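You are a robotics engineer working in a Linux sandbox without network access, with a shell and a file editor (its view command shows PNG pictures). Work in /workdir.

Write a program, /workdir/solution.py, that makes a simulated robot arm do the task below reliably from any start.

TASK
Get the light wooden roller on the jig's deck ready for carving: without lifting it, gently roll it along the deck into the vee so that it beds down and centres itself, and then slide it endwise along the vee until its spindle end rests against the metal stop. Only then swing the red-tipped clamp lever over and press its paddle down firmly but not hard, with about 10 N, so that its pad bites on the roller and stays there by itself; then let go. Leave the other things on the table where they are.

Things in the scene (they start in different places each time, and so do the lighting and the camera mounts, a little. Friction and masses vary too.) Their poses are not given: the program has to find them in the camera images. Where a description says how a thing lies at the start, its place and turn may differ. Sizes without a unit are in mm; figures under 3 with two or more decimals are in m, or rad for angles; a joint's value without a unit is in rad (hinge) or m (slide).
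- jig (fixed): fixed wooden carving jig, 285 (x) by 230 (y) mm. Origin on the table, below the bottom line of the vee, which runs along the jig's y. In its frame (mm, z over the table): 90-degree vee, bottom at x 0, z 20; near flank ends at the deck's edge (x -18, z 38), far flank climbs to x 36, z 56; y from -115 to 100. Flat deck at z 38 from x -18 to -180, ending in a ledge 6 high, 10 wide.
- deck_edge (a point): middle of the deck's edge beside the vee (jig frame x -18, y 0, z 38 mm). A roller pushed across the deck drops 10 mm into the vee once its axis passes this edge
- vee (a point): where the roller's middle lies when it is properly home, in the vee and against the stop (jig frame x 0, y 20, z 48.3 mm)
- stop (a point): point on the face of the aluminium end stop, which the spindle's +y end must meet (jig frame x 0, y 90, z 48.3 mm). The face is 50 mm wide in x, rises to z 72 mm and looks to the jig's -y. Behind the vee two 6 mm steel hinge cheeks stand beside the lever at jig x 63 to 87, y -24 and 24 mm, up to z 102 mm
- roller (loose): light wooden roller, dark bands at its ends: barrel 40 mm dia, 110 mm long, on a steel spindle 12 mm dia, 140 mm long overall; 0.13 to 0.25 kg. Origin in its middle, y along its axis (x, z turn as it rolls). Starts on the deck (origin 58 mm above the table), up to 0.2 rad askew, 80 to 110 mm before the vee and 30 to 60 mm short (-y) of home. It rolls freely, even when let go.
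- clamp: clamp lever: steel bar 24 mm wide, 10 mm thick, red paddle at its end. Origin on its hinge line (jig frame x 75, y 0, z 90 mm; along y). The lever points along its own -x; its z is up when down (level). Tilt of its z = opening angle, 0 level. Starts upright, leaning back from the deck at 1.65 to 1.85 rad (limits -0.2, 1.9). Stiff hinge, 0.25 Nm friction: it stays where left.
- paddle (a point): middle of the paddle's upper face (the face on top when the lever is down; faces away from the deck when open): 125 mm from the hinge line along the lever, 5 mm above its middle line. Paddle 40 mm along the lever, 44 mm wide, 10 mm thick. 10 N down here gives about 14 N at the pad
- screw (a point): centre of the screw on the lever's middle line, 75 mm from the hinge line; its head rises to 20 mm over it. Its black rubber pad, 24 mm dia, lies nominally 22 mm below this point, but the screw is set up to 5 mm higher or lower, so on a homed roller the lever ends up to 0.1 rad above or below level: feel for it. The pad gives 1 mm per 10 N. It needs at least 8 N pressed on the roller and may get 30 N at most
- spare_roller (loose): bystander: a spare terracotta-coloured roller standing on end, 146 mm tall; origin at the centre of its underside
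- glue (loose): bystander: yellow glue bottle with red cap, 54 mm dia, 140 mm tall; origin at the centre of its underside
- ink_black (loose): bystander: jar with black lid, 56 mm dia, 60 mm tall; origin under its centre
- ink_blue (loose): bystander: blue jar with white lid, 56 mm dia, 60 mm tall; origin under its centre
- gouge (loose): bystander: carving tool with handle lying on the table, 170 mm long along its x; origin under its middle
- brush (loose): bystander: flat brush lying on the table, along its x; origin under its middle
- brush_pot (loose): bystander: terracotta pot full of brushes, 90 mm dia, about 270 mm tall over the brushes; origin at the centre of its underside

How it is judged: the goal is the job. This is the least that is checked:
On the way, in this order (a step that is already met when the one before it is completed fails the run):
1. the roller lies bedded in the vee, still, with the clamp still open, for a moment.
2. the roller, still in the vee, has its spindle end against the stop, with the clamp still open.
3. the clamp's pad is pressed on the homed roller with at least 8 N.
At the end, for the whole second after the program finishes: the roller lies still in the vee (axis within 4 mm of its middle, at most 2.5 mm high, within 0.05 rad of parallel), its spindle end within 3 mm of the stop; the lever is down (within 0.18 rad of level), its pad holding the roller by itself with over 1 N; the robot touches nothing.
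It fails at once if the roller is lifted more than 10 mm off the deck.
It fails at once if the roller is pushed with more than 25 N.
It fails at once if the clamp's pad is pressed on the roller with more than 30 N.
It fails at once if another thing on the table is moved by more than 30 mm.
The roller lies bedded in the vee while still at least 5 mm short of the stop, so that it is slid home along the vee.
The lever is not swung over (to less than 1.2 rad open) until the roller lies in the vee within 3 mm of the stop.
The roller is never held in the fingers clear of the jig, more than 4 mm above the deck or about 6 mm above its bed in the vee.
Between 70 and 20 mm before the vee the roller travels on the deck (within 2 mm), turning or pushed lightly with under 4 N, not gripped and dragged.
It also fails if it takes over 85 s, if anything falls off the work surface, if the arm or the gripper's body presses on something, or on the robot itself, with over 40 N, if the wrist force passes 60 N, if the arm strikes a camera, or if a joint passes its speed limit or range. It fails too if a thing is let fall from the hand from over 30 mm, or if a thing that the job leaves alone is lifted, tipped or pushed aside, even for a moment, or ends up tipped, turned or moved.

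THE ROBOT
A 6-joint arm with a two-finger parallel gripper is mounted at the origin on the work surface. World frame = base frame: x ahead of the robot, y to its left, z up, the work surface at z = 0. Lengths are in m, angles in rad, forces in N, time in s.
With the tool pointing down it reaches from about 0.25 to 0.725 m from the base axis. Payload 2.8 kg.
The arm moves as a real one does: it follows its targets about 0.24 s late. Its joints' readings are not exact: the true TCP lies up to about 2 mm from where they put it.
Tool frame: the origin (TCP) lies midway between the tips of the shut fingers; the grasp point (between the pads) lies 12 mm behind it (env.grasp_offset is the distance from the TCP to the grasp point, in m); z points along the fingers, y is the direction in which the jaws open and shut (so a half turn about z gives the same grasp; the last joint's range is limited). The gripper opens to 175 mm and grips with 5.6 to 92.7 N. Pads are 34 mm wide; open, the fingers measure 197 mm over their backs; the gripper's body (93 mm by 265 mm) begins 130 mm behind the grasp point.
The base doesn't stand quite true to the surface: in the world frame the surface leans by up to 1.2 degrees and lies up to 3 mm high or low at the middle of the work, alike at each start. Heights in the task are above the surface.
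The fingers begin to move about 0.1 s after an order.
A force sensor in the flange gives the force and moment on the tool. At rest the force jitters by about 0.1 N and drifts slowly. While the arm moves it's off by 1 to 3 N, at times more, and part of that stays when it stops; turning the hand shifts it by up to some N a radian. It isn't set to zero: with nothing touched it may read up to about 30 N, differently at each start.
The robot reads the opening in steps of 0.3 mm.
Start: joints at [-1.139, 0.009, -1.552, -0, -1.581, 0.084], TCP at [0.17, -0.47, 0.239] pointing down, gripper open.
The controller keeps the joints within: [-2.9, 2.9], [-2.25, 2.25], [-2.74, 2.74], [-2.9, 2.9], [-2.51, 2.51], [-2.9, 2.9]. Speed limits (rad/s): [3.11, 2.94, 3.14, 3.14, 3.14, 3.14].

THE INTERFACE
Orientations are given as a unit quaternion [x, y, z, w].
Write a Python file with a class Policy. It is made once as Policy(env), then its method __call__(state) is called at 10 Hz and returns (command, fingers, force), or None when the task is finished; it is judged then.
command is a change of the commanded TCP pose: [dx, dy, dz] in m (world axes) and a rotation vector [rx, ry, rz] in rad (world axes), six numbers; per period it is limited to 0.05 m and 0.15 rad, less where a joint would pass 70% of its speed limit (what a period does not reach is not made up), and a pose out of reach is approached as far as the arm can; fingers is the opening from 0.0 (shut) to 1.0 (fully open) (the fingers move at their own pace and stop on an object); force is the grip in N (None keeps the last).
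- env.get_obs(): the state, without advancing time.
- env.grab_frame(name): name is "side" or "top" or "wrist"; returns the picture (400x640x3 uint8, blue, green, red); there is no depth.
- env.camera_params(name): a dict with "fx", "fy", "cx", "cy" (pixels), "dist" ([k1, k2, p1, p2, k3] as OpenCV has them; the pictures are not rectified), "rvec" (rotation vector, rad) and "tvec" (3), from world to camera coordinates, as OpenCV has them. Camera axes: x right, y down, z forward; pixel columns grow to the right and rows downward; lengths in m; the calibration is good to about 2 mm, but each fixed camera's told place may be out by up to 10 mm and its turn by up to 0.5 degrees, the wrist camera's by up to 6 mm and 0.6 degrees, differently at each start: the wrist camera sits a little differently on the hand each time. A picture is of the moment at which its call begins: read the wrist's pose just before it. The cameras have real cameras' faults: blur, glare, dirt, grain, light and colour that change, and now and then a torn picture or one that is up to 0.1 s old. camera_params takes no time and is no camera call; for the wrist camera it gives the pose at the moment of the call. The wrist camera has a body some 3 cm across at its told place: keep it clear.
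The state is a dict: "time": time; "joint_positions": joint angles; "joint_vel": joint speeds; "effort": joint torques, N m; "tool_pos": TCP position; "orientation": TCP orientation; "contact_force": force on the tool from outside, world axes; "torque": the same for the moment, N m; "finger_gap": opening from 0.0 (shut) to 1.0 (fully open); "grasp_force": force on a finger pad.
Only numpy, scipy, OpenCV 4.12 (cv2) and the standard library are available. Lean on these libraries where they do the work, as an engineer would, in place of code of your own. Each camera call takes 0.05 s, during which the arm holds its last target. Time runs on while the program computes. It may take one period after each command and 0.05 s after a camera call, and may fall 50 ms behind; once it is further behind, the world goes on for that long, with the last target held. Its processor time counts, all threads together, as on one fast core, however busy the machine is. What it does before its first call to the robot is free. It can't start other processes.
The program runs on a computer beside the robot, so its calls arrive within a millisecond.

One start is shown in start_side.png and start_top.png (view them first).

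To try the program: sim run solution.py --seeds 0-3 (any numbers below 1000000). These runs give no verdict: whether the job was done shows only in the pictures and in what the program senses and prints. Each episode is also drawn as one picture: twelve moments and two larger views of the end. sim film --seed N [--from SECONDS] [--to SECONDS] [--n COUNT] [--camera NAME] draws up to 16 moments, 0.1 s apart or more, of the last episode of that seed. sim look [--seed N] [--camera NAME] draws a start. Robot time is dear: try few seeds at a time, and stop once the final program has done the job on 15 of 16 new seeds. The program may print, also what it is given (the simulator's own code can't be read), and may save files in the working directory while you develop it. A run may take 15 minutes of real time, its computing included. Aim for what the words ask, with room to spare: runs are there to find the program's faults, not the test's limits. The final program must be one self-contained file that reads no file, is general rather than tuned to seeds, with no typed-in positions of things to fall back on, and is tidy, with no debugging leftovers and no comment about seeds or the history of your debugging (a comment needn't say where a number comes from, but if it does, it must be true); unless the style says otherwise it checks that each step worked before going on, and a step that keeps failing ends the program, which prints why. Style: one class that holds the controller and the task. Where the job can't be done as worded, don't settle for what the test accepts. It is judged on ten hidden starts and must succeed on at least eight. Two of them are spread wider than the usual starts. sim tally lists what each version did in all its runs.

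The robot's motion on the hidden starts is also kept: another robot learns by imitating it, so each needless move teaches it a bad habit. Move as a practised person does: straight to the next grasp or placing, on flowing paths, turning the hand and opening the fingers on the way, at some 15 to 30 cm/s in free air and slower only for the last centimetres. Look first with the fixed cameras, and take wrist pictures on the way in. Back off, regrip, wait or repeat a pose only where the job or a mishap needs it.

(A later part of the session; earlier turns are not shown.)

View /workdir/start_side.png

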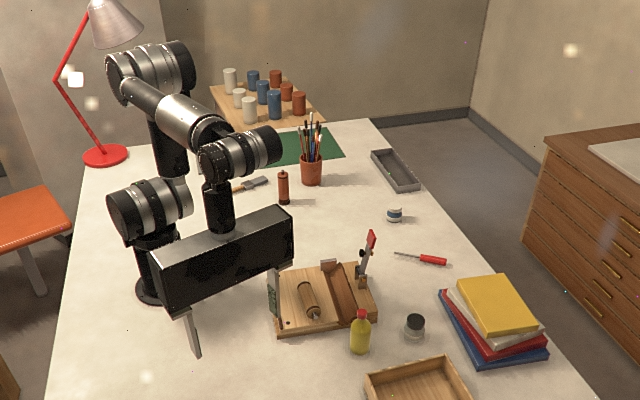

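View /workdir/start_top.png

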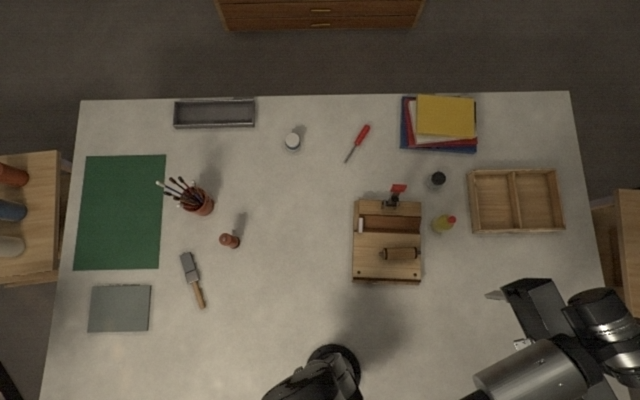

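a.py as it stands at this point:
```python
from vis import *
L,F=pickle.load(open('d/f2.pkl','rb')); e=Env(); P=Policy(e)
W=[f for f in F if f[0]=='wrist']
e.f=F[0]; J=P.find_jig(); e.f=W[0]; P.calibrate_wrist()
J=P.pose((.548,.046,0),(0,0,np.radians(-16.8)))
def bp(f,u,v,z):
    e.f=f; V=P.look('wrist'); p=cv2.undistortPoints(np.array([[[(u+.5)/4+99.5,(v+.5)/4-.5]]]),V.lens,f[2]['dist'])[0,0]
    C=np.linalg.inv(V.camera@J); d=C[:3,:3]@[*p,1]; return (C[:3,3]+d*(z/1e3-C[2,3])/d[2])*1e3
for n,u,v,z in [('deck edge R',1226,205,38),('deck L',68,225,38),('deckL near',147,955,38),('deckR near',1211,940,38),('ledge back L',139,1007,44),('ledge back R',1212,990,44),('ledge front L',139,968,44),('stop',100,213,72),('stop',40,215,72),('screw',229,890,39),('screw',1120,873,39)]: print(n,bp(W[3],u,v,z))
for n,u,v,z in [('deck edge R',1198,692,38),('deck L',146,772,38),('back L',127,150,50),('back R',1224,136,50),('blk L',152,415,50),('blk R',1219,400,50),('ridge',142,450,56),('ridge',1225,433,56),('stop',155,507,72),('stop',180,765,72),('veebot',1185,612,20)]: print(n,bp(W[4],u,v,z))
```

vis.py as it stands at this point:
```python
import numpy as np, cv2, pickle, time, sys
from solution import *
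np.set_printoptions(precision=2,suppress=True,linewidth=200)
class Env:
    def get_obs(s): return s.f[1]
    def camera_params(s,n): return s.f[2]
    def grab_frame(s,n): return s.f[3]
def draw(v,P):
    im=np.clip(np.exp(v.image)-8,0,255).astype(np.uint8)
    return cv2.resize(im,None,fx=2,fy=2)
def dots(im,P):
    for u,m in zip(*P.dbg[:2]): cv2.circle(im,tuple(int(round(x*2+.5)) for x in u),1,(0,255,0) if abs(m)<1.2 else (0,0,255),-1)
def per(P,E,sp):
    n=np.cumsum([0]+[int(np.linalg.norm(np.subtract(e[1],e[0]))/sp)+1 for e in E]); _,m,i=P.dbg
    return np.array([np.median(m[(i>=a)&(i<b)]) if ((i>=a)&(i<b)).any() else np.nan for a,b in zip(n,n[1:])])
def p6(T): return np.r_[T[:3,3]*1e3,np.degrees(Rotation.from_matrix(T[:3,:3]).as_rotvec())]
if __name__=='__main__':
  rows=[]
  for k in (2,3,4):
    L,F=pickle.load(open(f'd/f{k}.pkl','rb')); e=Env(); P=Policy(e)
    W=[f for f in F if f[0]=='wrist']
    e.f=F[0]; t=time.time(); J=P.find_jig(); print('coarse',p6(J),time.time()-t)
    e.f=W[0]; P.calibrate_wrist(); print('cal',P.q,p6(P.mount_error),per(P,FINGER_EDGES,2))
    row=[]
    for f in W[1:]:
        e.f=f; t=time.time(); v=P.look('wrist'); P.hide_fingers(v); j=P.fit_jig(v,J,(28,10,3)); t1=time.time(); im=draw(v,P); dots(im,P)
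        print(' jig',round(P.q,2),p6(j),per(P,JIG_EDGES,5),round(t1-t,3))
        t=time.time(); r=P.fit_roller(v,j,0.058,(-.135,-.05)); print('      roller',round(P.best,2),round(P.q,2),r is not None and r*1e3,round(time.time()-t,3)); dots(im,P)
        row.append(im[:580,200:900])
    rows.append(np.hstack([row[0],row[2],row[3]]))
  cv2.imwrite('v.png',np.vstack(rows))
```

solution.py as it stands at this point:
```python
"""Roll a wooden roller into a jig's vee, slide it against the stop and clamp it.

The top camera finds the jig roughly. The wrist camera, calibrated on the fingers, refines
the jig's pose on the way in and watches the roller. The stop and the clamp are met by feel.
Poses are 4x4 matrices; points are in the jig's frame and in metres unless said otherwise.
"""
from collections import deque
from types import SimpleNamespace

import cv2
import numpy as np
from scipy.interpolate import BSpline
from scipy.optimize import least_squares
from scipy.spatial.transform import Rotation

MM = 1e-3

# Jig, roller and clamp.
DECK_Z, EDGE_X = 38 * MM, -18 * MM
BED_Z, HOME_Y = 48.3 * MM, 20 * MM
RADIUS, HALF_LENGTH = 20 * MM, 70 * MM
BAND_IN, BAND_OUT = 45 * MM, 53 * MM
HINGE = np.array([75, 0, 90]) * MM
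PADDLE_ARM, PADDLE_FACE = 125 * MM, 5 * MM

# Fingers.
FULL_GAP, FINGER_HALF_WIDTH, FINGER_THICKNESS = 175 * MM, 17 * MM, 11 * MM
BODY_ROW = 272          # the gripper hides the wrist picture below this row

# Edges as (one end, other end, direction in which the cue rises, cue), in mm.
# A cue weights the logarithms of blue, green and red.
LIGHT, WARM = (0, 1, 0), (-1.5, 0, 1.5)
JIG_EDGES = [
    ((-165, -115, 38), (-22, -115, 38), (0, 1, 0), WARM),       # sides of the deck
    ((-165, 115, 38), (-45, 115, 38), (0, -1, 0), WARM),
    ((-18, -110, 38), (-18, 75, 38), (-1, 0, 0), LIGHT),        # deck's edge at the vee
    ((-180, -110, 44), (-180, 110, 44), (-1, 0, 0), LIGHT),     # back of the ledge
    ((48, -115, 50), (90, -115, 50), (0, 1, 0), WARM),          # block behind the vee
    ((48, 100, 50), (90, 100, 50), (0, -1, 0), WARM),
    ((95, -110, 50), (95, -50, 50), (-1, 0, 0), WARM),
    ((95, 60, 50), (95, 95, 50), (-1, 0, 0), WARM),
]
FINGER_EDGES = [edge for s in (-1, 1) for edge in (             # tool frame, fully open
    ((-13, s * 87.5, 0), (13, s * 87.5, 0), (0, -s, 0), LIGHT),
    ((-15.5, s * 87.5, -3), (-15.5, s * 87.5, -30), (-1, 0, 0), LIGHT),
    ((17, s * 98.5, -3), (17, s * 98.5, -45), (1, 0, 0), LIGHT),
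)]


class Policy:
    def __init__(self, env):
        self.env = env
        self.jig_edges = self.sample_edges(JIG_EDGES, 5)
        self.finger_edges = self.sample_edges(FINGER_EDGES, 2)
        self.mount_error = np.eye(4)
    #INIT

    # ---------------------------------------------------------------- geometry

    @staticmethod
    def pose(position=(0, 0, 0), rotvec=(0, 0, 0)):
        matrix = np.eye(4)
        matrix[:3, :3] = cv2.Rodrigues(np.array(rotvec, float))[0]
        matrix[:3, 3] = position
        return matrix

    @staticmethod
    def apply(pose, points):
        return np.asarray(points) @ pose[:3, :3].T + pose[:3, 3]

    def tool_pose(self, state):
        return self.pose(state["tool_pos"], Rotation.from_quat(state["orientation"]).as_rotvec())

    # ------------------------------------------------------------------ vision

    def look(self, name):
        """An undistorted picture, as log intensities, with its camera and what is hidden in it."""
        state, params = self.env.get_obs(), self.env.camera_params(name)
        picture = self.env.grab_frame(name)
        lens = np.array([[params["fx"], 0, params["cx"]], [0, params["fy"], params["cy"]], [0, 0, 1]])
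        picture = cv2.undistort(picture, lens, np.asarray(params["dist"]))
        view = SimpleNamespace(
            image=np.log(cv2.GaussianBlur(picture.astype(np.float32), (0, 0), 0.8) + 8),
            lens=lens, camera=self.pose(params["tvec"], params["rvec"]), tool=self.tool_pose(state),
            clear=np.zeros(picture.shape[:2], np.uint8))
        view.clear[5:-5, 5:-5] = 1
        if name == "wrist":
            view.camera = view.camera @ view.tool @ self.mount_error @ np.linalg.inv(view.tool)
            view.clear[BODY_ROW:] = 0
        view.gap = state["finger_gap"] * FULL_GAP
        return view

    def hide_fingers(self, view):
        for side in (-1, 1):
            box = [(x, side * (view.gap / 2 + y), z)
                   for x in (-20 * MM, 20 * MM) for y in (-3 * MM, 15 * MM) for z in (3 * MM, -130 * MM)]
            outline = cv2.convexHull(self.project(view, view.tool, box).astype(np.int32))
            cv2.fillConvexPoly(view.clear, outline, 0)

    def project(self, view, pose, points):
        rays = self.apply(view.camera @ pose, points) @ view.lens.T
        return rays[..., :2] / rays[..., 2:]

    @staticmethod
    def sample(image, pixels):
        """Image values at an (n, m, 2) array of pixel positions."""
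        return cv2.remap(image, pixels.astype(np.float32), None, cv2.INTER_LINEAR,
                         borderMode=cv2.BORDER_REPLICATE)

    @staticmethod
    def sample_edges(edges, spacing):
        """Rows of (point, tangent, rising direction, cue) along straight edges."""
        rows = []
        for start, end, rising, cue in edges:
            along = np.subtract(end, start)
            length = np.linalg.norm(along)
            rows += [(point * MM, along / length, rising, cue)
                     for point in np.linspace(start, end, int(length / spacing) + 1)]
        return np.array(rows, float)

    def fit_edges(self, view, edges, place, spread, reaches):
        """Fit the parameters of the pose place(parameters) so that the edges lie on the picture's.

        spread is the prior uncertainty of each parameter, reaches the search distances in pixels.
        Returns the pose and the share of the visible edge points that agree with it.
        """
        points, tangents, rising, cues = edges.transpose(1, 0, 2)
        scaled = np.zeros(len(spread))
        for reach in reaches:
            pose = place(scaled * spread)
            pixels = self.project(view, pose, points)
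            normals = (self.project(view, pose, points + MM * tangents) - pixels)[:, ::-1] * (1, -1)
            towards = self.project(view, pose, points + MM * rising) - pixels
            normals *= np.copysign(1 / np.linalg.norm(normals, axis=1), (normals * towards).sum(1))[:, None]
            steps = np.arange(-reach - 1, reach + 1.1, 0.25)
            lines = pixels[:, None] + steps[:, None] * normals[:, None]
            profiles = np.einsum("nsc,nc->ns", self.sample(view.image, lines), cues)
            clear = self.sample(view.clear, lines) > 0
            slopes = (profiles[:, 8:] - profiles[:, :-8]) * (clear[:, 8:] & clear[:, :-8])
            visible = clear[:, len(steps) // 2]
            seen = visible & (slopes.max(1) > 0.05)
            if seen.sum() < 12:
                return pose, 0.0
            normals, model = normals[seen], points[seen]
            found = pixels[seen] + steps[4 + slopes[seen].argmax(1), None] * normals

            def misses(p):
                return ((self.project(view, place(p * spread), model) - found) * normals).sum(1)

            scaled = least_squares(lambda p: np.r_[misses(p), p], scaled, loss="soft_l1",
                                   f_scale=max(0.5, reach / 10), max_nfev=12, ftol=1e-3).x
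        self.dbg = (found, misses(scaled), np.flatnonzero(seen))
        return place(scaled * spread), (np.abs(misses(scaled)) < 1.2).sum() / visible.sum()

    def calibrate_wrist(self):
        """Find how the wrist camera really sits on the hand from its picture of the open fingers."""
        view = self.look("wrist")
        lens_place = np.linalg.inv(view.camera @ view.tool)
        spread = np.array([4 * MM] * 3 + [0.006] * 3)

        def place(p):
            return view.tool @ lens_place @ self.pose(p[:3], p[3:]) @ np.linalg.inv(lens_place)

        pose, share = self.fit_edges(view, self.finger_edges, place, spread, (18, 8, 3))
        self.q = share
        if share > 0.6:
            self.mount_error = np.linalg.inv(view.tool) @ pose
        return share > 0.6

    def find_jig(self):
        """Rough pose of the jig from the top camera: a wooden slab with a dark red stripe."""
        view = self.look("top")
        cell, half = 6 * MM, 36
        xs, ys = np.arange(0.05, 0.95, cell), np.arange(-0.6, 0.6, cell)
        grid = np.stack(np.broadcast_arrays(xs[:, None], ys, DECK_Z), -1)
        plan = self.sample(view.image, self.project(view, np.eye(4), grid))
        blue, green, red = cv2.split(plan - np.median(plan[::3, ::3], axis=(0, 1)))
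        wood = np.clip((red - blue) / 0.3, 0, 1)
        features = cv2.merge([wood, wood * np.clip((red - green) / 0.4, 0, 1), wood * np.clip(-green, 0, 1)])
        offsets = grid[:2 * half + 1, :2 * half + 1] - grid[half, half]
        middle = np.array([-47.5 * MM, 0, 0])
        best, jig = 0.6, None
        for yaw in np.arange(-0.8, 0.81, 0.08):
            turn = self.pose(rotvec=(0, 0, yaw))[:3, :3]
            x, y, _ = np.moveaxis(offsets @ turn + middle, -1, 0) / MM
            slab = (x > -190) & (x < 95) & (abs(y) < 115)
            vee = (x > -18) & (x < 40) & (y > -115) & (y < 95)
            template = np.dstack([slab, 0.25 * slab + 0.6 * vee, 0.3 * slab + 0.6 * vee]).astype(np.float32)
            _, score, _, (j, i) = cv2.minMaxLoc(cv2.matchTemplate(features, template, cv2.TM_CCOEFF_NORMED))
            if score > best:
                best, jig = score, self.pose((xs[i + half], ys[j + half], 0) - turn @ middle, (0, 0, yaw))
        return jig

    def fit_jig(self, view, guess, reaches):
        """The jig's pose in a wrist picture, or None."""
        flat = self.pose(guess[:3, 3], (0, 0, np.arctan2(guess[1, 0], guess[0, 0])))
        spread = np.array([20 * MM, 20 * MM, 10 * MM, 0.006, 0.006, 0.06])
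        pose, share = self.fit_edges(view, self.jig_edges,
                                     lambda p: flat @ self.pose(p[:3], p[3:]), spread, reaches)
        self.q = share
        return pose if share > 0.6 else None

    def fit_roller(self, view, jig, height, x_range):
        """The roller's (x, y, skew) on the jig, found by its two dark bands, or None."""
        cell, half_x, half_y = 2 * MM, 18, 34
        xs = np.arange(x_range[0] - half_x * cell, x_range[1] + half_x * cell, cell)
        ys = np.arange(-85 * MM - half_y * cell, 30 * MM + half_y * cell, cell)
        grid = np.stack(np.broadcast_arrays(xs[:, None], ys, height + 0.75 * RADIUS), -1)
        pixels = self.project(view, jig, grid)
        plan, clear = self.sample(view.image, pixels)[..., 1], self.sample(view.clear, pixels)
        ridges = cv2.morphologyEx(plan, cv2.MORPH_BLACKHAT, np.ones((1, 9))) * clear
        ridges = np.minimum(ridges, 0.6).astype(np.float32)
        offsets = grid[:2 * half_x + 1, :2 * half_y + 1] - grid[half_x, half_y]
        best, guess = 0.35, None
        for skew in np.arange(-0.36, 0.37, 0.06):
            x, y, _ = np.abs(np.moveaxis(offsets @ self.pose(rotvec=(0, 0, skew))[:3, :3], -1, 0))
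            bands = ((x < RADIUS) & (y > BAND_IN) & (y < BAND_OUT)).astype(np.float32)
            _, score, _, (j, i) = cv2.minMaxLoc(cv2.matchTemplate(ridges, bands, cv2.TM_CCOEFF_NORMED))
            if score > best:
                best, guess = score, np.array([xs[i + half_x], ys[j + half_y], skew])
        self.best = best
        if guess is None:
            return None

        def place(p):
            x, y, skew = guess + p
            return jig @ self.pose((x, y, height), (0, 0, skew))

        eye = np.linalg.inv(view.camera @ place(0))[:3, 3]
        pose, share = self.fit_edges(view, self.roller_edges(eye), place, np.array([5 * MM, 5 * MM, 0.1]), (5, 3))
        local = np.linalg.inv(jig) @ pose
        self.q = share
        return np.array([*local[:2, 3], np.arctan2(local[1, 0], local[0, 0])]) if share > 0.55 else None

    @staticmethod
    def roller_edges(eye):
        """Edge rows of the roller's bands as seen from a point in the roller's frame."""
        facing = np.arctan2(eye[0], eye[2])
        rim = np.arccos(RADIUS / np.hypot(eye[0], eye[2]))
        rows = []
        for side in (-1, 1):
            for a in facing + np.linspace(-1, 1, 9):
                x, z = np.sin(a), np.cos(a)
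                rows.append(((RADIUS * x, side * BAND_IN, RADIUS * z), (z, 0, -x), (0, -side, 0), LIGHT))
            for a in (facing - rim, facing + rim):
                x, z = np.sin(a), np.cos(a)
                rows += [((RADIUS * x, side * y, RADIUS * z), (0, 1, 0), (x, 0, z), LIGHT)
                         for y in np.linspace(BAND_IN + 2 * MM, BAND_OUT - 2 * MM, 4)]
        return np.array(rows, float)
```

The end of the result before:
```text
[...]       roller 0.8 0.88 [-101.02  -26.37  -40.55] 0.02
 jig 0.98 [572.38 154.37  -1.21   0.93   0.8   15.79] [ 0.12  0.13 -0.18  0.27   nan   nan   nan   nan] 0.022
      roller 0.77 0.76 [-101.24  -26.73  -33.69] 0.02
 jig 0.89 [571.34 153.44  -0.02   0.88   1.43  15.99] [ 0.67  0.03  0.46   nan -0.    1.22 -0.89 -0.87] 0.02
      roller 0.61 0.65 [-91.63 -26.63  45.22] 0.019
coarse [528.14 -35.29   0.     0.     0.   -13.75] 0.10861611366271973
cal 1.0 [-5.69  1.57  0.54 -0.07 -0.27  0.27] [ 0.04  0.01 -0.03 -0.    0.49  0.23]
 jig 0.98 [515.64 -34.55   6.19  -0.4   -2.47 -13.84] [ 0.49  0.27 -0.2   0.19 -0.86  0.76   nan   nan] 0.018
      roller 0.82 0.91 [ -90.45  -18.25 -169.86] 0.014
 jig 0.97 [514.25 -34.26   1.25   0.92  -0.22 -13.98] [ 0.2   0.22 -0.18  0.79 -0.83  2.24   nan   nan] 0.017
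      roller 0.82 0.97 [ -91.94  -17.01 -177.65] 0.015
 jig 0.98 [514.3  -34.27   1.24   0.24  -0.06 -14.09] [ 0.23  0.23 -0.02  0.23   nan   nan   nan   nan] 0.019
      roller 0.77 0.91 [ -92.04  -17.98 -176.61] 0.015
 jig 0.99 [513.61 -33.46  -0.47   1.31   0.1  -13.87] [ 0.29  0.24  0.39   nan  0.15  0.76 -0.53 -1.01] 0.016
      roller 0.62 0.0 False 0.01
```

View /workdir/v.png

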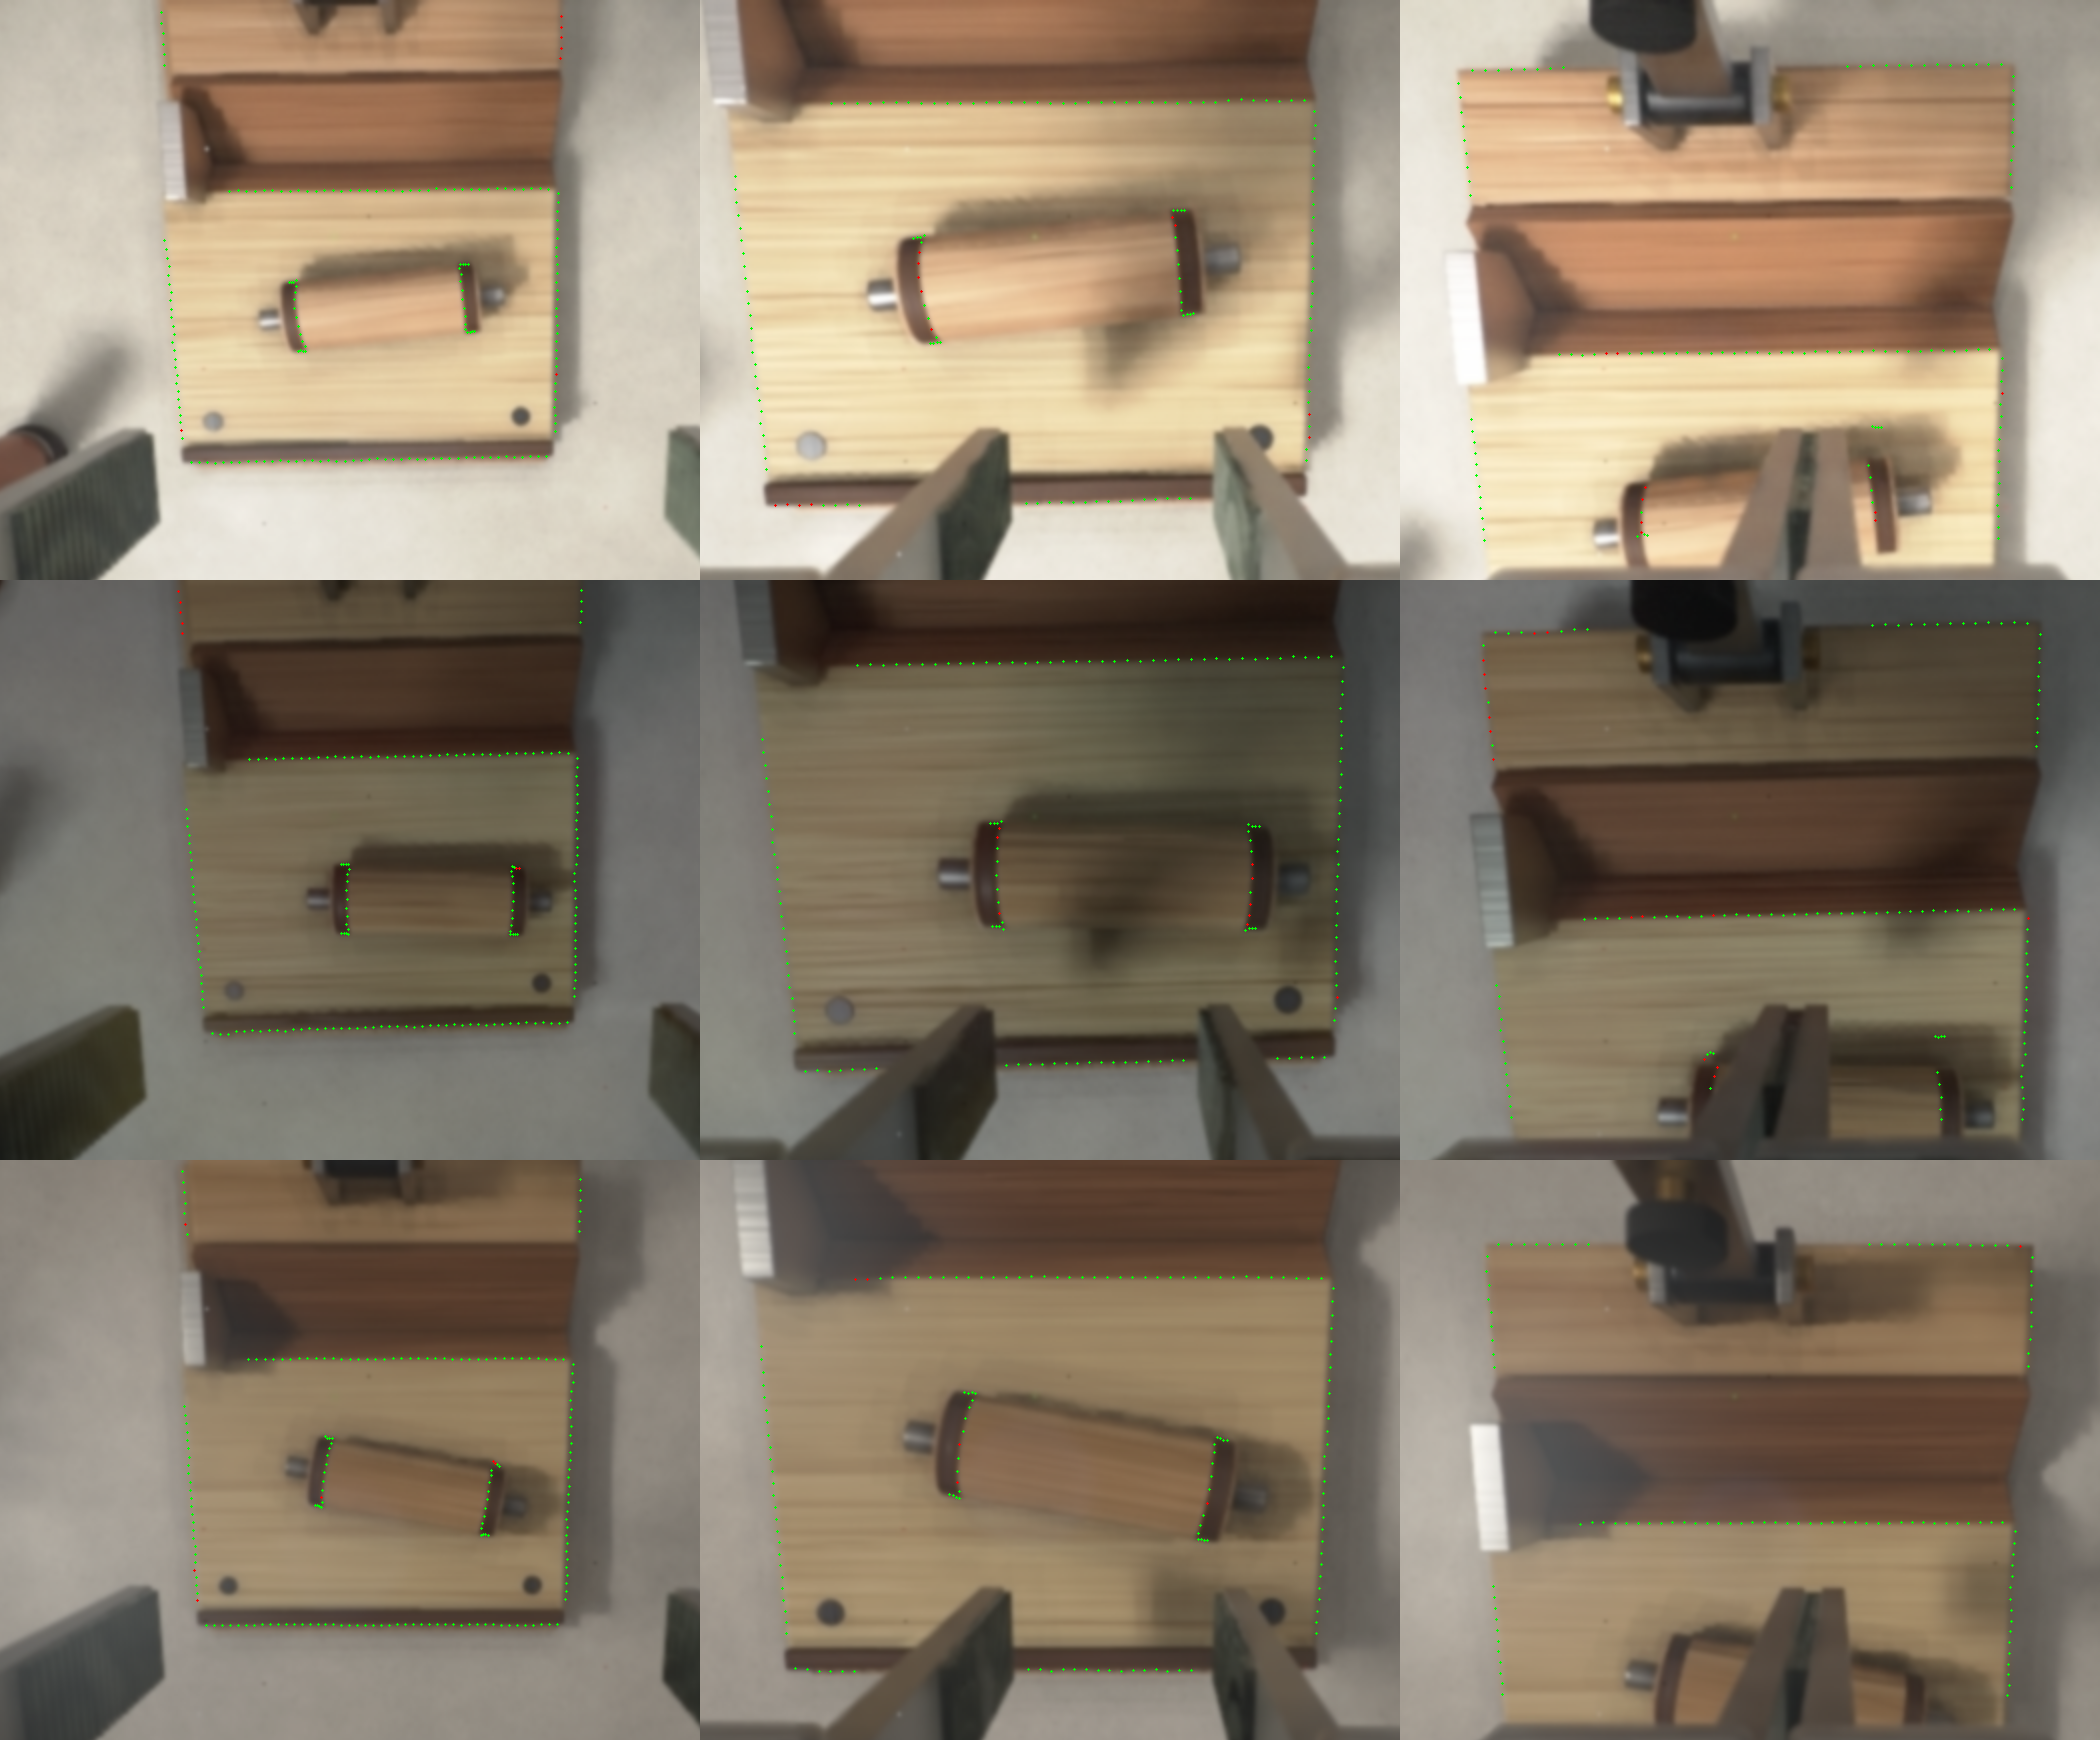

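```bash
cd /workdir; python3 - <<'E'
s=open('solution.py').read()
s=s.replace("    ((48, 100, 50), (90, 100, 50), (0, -1, 0), WARM),\n","")
s=s.replace("image=np.log(cv2.GaussianBlur(picture.astype(np.float32), (0, 0), 0.8) + 8)","image=cv2.GaussianBlur(picture.astype(np.float32), (0, 0), 0.8) + 8")
s=s.replace('''            profiles = np.einsum("nsc,nc->ns", self.sample(view.image, lines), cues)
''','''            colours = self.sample(view.image, lines)
            profiles = np.einsum("nsc,nc->ns", colours, cues / colours.mean(1))
''')
s=s.replace("plan = self.sample(view.image, self.project(view, np.eye(4), grid))","plan = np.log(self.sample(view.image, self.project(view, np.eye(4), grid)))")
s=s.replace("plan, clear = self.sample(view.image, pixels)[..., 1]","plan, clear = np.log(self.sample(view.image, pixels)[..., 1])")
s=s.replace("BODY_ROW = 272          # the gripper hides the wrist picture below this row","BODY_ROW, CARRIAGE_ROW = 294, 270       # the gripper hides the wrist picture below these rows")
s=s.replace("    def hide_fingers(self, view):\n","    def hide_fingers(self, view):\n        view.clear[CARRIAGE_ROW:] = 0\n")
s=s.replace("0.006, 0.006, 0.06]","0.003, 0.003, 0.06]").replace("A cue weights the logarithms of blue","A cue weights the relative changes of blue").replace("picture, as log intensities, with","picture, with")
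open('solution.py','w').write(s)
E
sed -i 's/np.exp(v.image)-8/v.image-8/' vis.py; python3 vis.py
cat > a.py <<'E'
from vis import *
z=[]
for k in (2,3,4):
    L,F=pickle.load(open(f'd/f{k}.pkl','rb')); e=Env(); P=Policy(e)
    e.f=F[2]; P.calibrate_wrist(); v=P.look('wrist'); im=draw(v,P); im=(255*(im/255.)**.6).astype(np.uint8); dots(im,P); z.append(im[400:620,140:1060])
cv2.imwrite('v.png',cv2.resize(np.vstack(z),None,fx=2,fy=2))
E
python3 a.py
```

View /workdir/v.png

```text
coarse [551.09  39.06   0.     0.     0.   -18.33] 0.13001155853271484
cal 1.0 [-5.05  1.14 -2.28  0.21 -0.65 -0.36] [-0.04 -0.24 -0.05 -0.01  0.    0.02]
 jig 0.99 [546.05  48.42   3.16   0.17  -0.02 -16.86] [ 0.54  0.46 -0.48  0.49 -0.97   nan   nan] 0.024
      roller 0.83 1.0 [-84.98 -12.8   92.42] 0.016
 jig 0.97 [545.42  48.42   2.39   0.96  -0.15 -16.92] [ 0.52  0.4  -0.22  0.7    nan   nan   nan] 0.034
      roller 0.82 1.0 [-85.03 -12.17  93.8 ] 0.016
 jig 0.95 [544.97  48.03   2.     0.87  -0.12 -17.04] [ 0.52  0.17 -0.31  0.62   nan   nan   nan] 0.022
      roller 0.8 0.97 [-84.89 -12.36  97.2 ] 0.023
 jig 1.0 [544.33  48.64   1.61   0.21   1.22 -16.9 ] [ 0.4   0.14  0.15   nan -0.4  -0.12 -0.16] 0.022
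      roller 0.71 0.44 False 0.018
coarse [564.14 161.29   0.     0.     0.    13.75] 0.09694695472717285
cal 1.0 [-4.27 -4.01 -1.32  0.12 -0.75 -0.18] [ 0.09 -0.25 -0.11 -0.02 -0.15 -0.1 ]
 jig 0.99 [568.97 152.54   2.44   0.27   0.03  15.46] [ 0.22  0.24 -0.25  0.27 -0.3    nan   nan] 0.027
      roller 0.83 0.97 [-100.94  -27.37  -35.48] 0.022
 jig 1.0 [568.39 152.42   2.32   0.7    0.09  15.43] [ 0.2   0.19 -0.22  0.41   nan   nan   nan] 0.027
      roller 0.84 0.97 [-100.9   -27.14  -39.47] 0.024
 jig 0.99 [568.08 152.29   2.06   0.85   0.12  15.37] [ 0.28  0.2  -0.14  0.37   nan   nan   nan] 0.026
      roller 0.79 0.97 [-100.99  -27.11  -36.97] 0.021
 jig 1.0 [567.02 151.48   1.47  -0.06   1.19  15.27] [ 0.16  0.18  0.16   nan  0.04 -0.34 -0.17] 0.022
      roller 0.43 0.52 False 0.016
coarse [528.14 -35.29   0.     0.     0.   -13.75] 0.10811352729797363
cal 1.0 [-5.79  1.55  0.95 -0.06 -0.61  0.26] [-0.   -0.37 -0.19 -0.08  0.04  0.03]
 jig 0.99 [515.77 -35.06   1.64   0.09  -0.03 -14.06] [ 0.57  0.48 -0.25  0.26 -0.23   nan   nan] 0.019
      roller 0.8 0.91 [ -91.7   -18.19 -164.85] 0.015
 jig 0.95 [514.86 -34.64   2.55   0.    -0.02 -14.08] [ 0.12  0.15 -0.08  0.46 -0.66   nan   nan] 0.026
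      roller 0.81 1.0 [ -91.82  -18.12 -176.34] 0.023
 jig 1.0 [514.34 -34.24   1.99   0.11  -0.05 -14.1 ] [ 0.25  0.21 -0.25  0.77   nan   nan   nan] 0.028
      roller 0.79 1.0 [ -91.78  -18.2  -177.3 ] 0.023
 jig 1.0 [513.85 -34.04  -0.36   0.62   0.83 -14.13] [ 0.14  0.44  0.26   nan  0.27 -0.25 -0.65] 0.029
      roller 0.58 0.75 [ -85.59  -18.75 -166.49] 0.025
```

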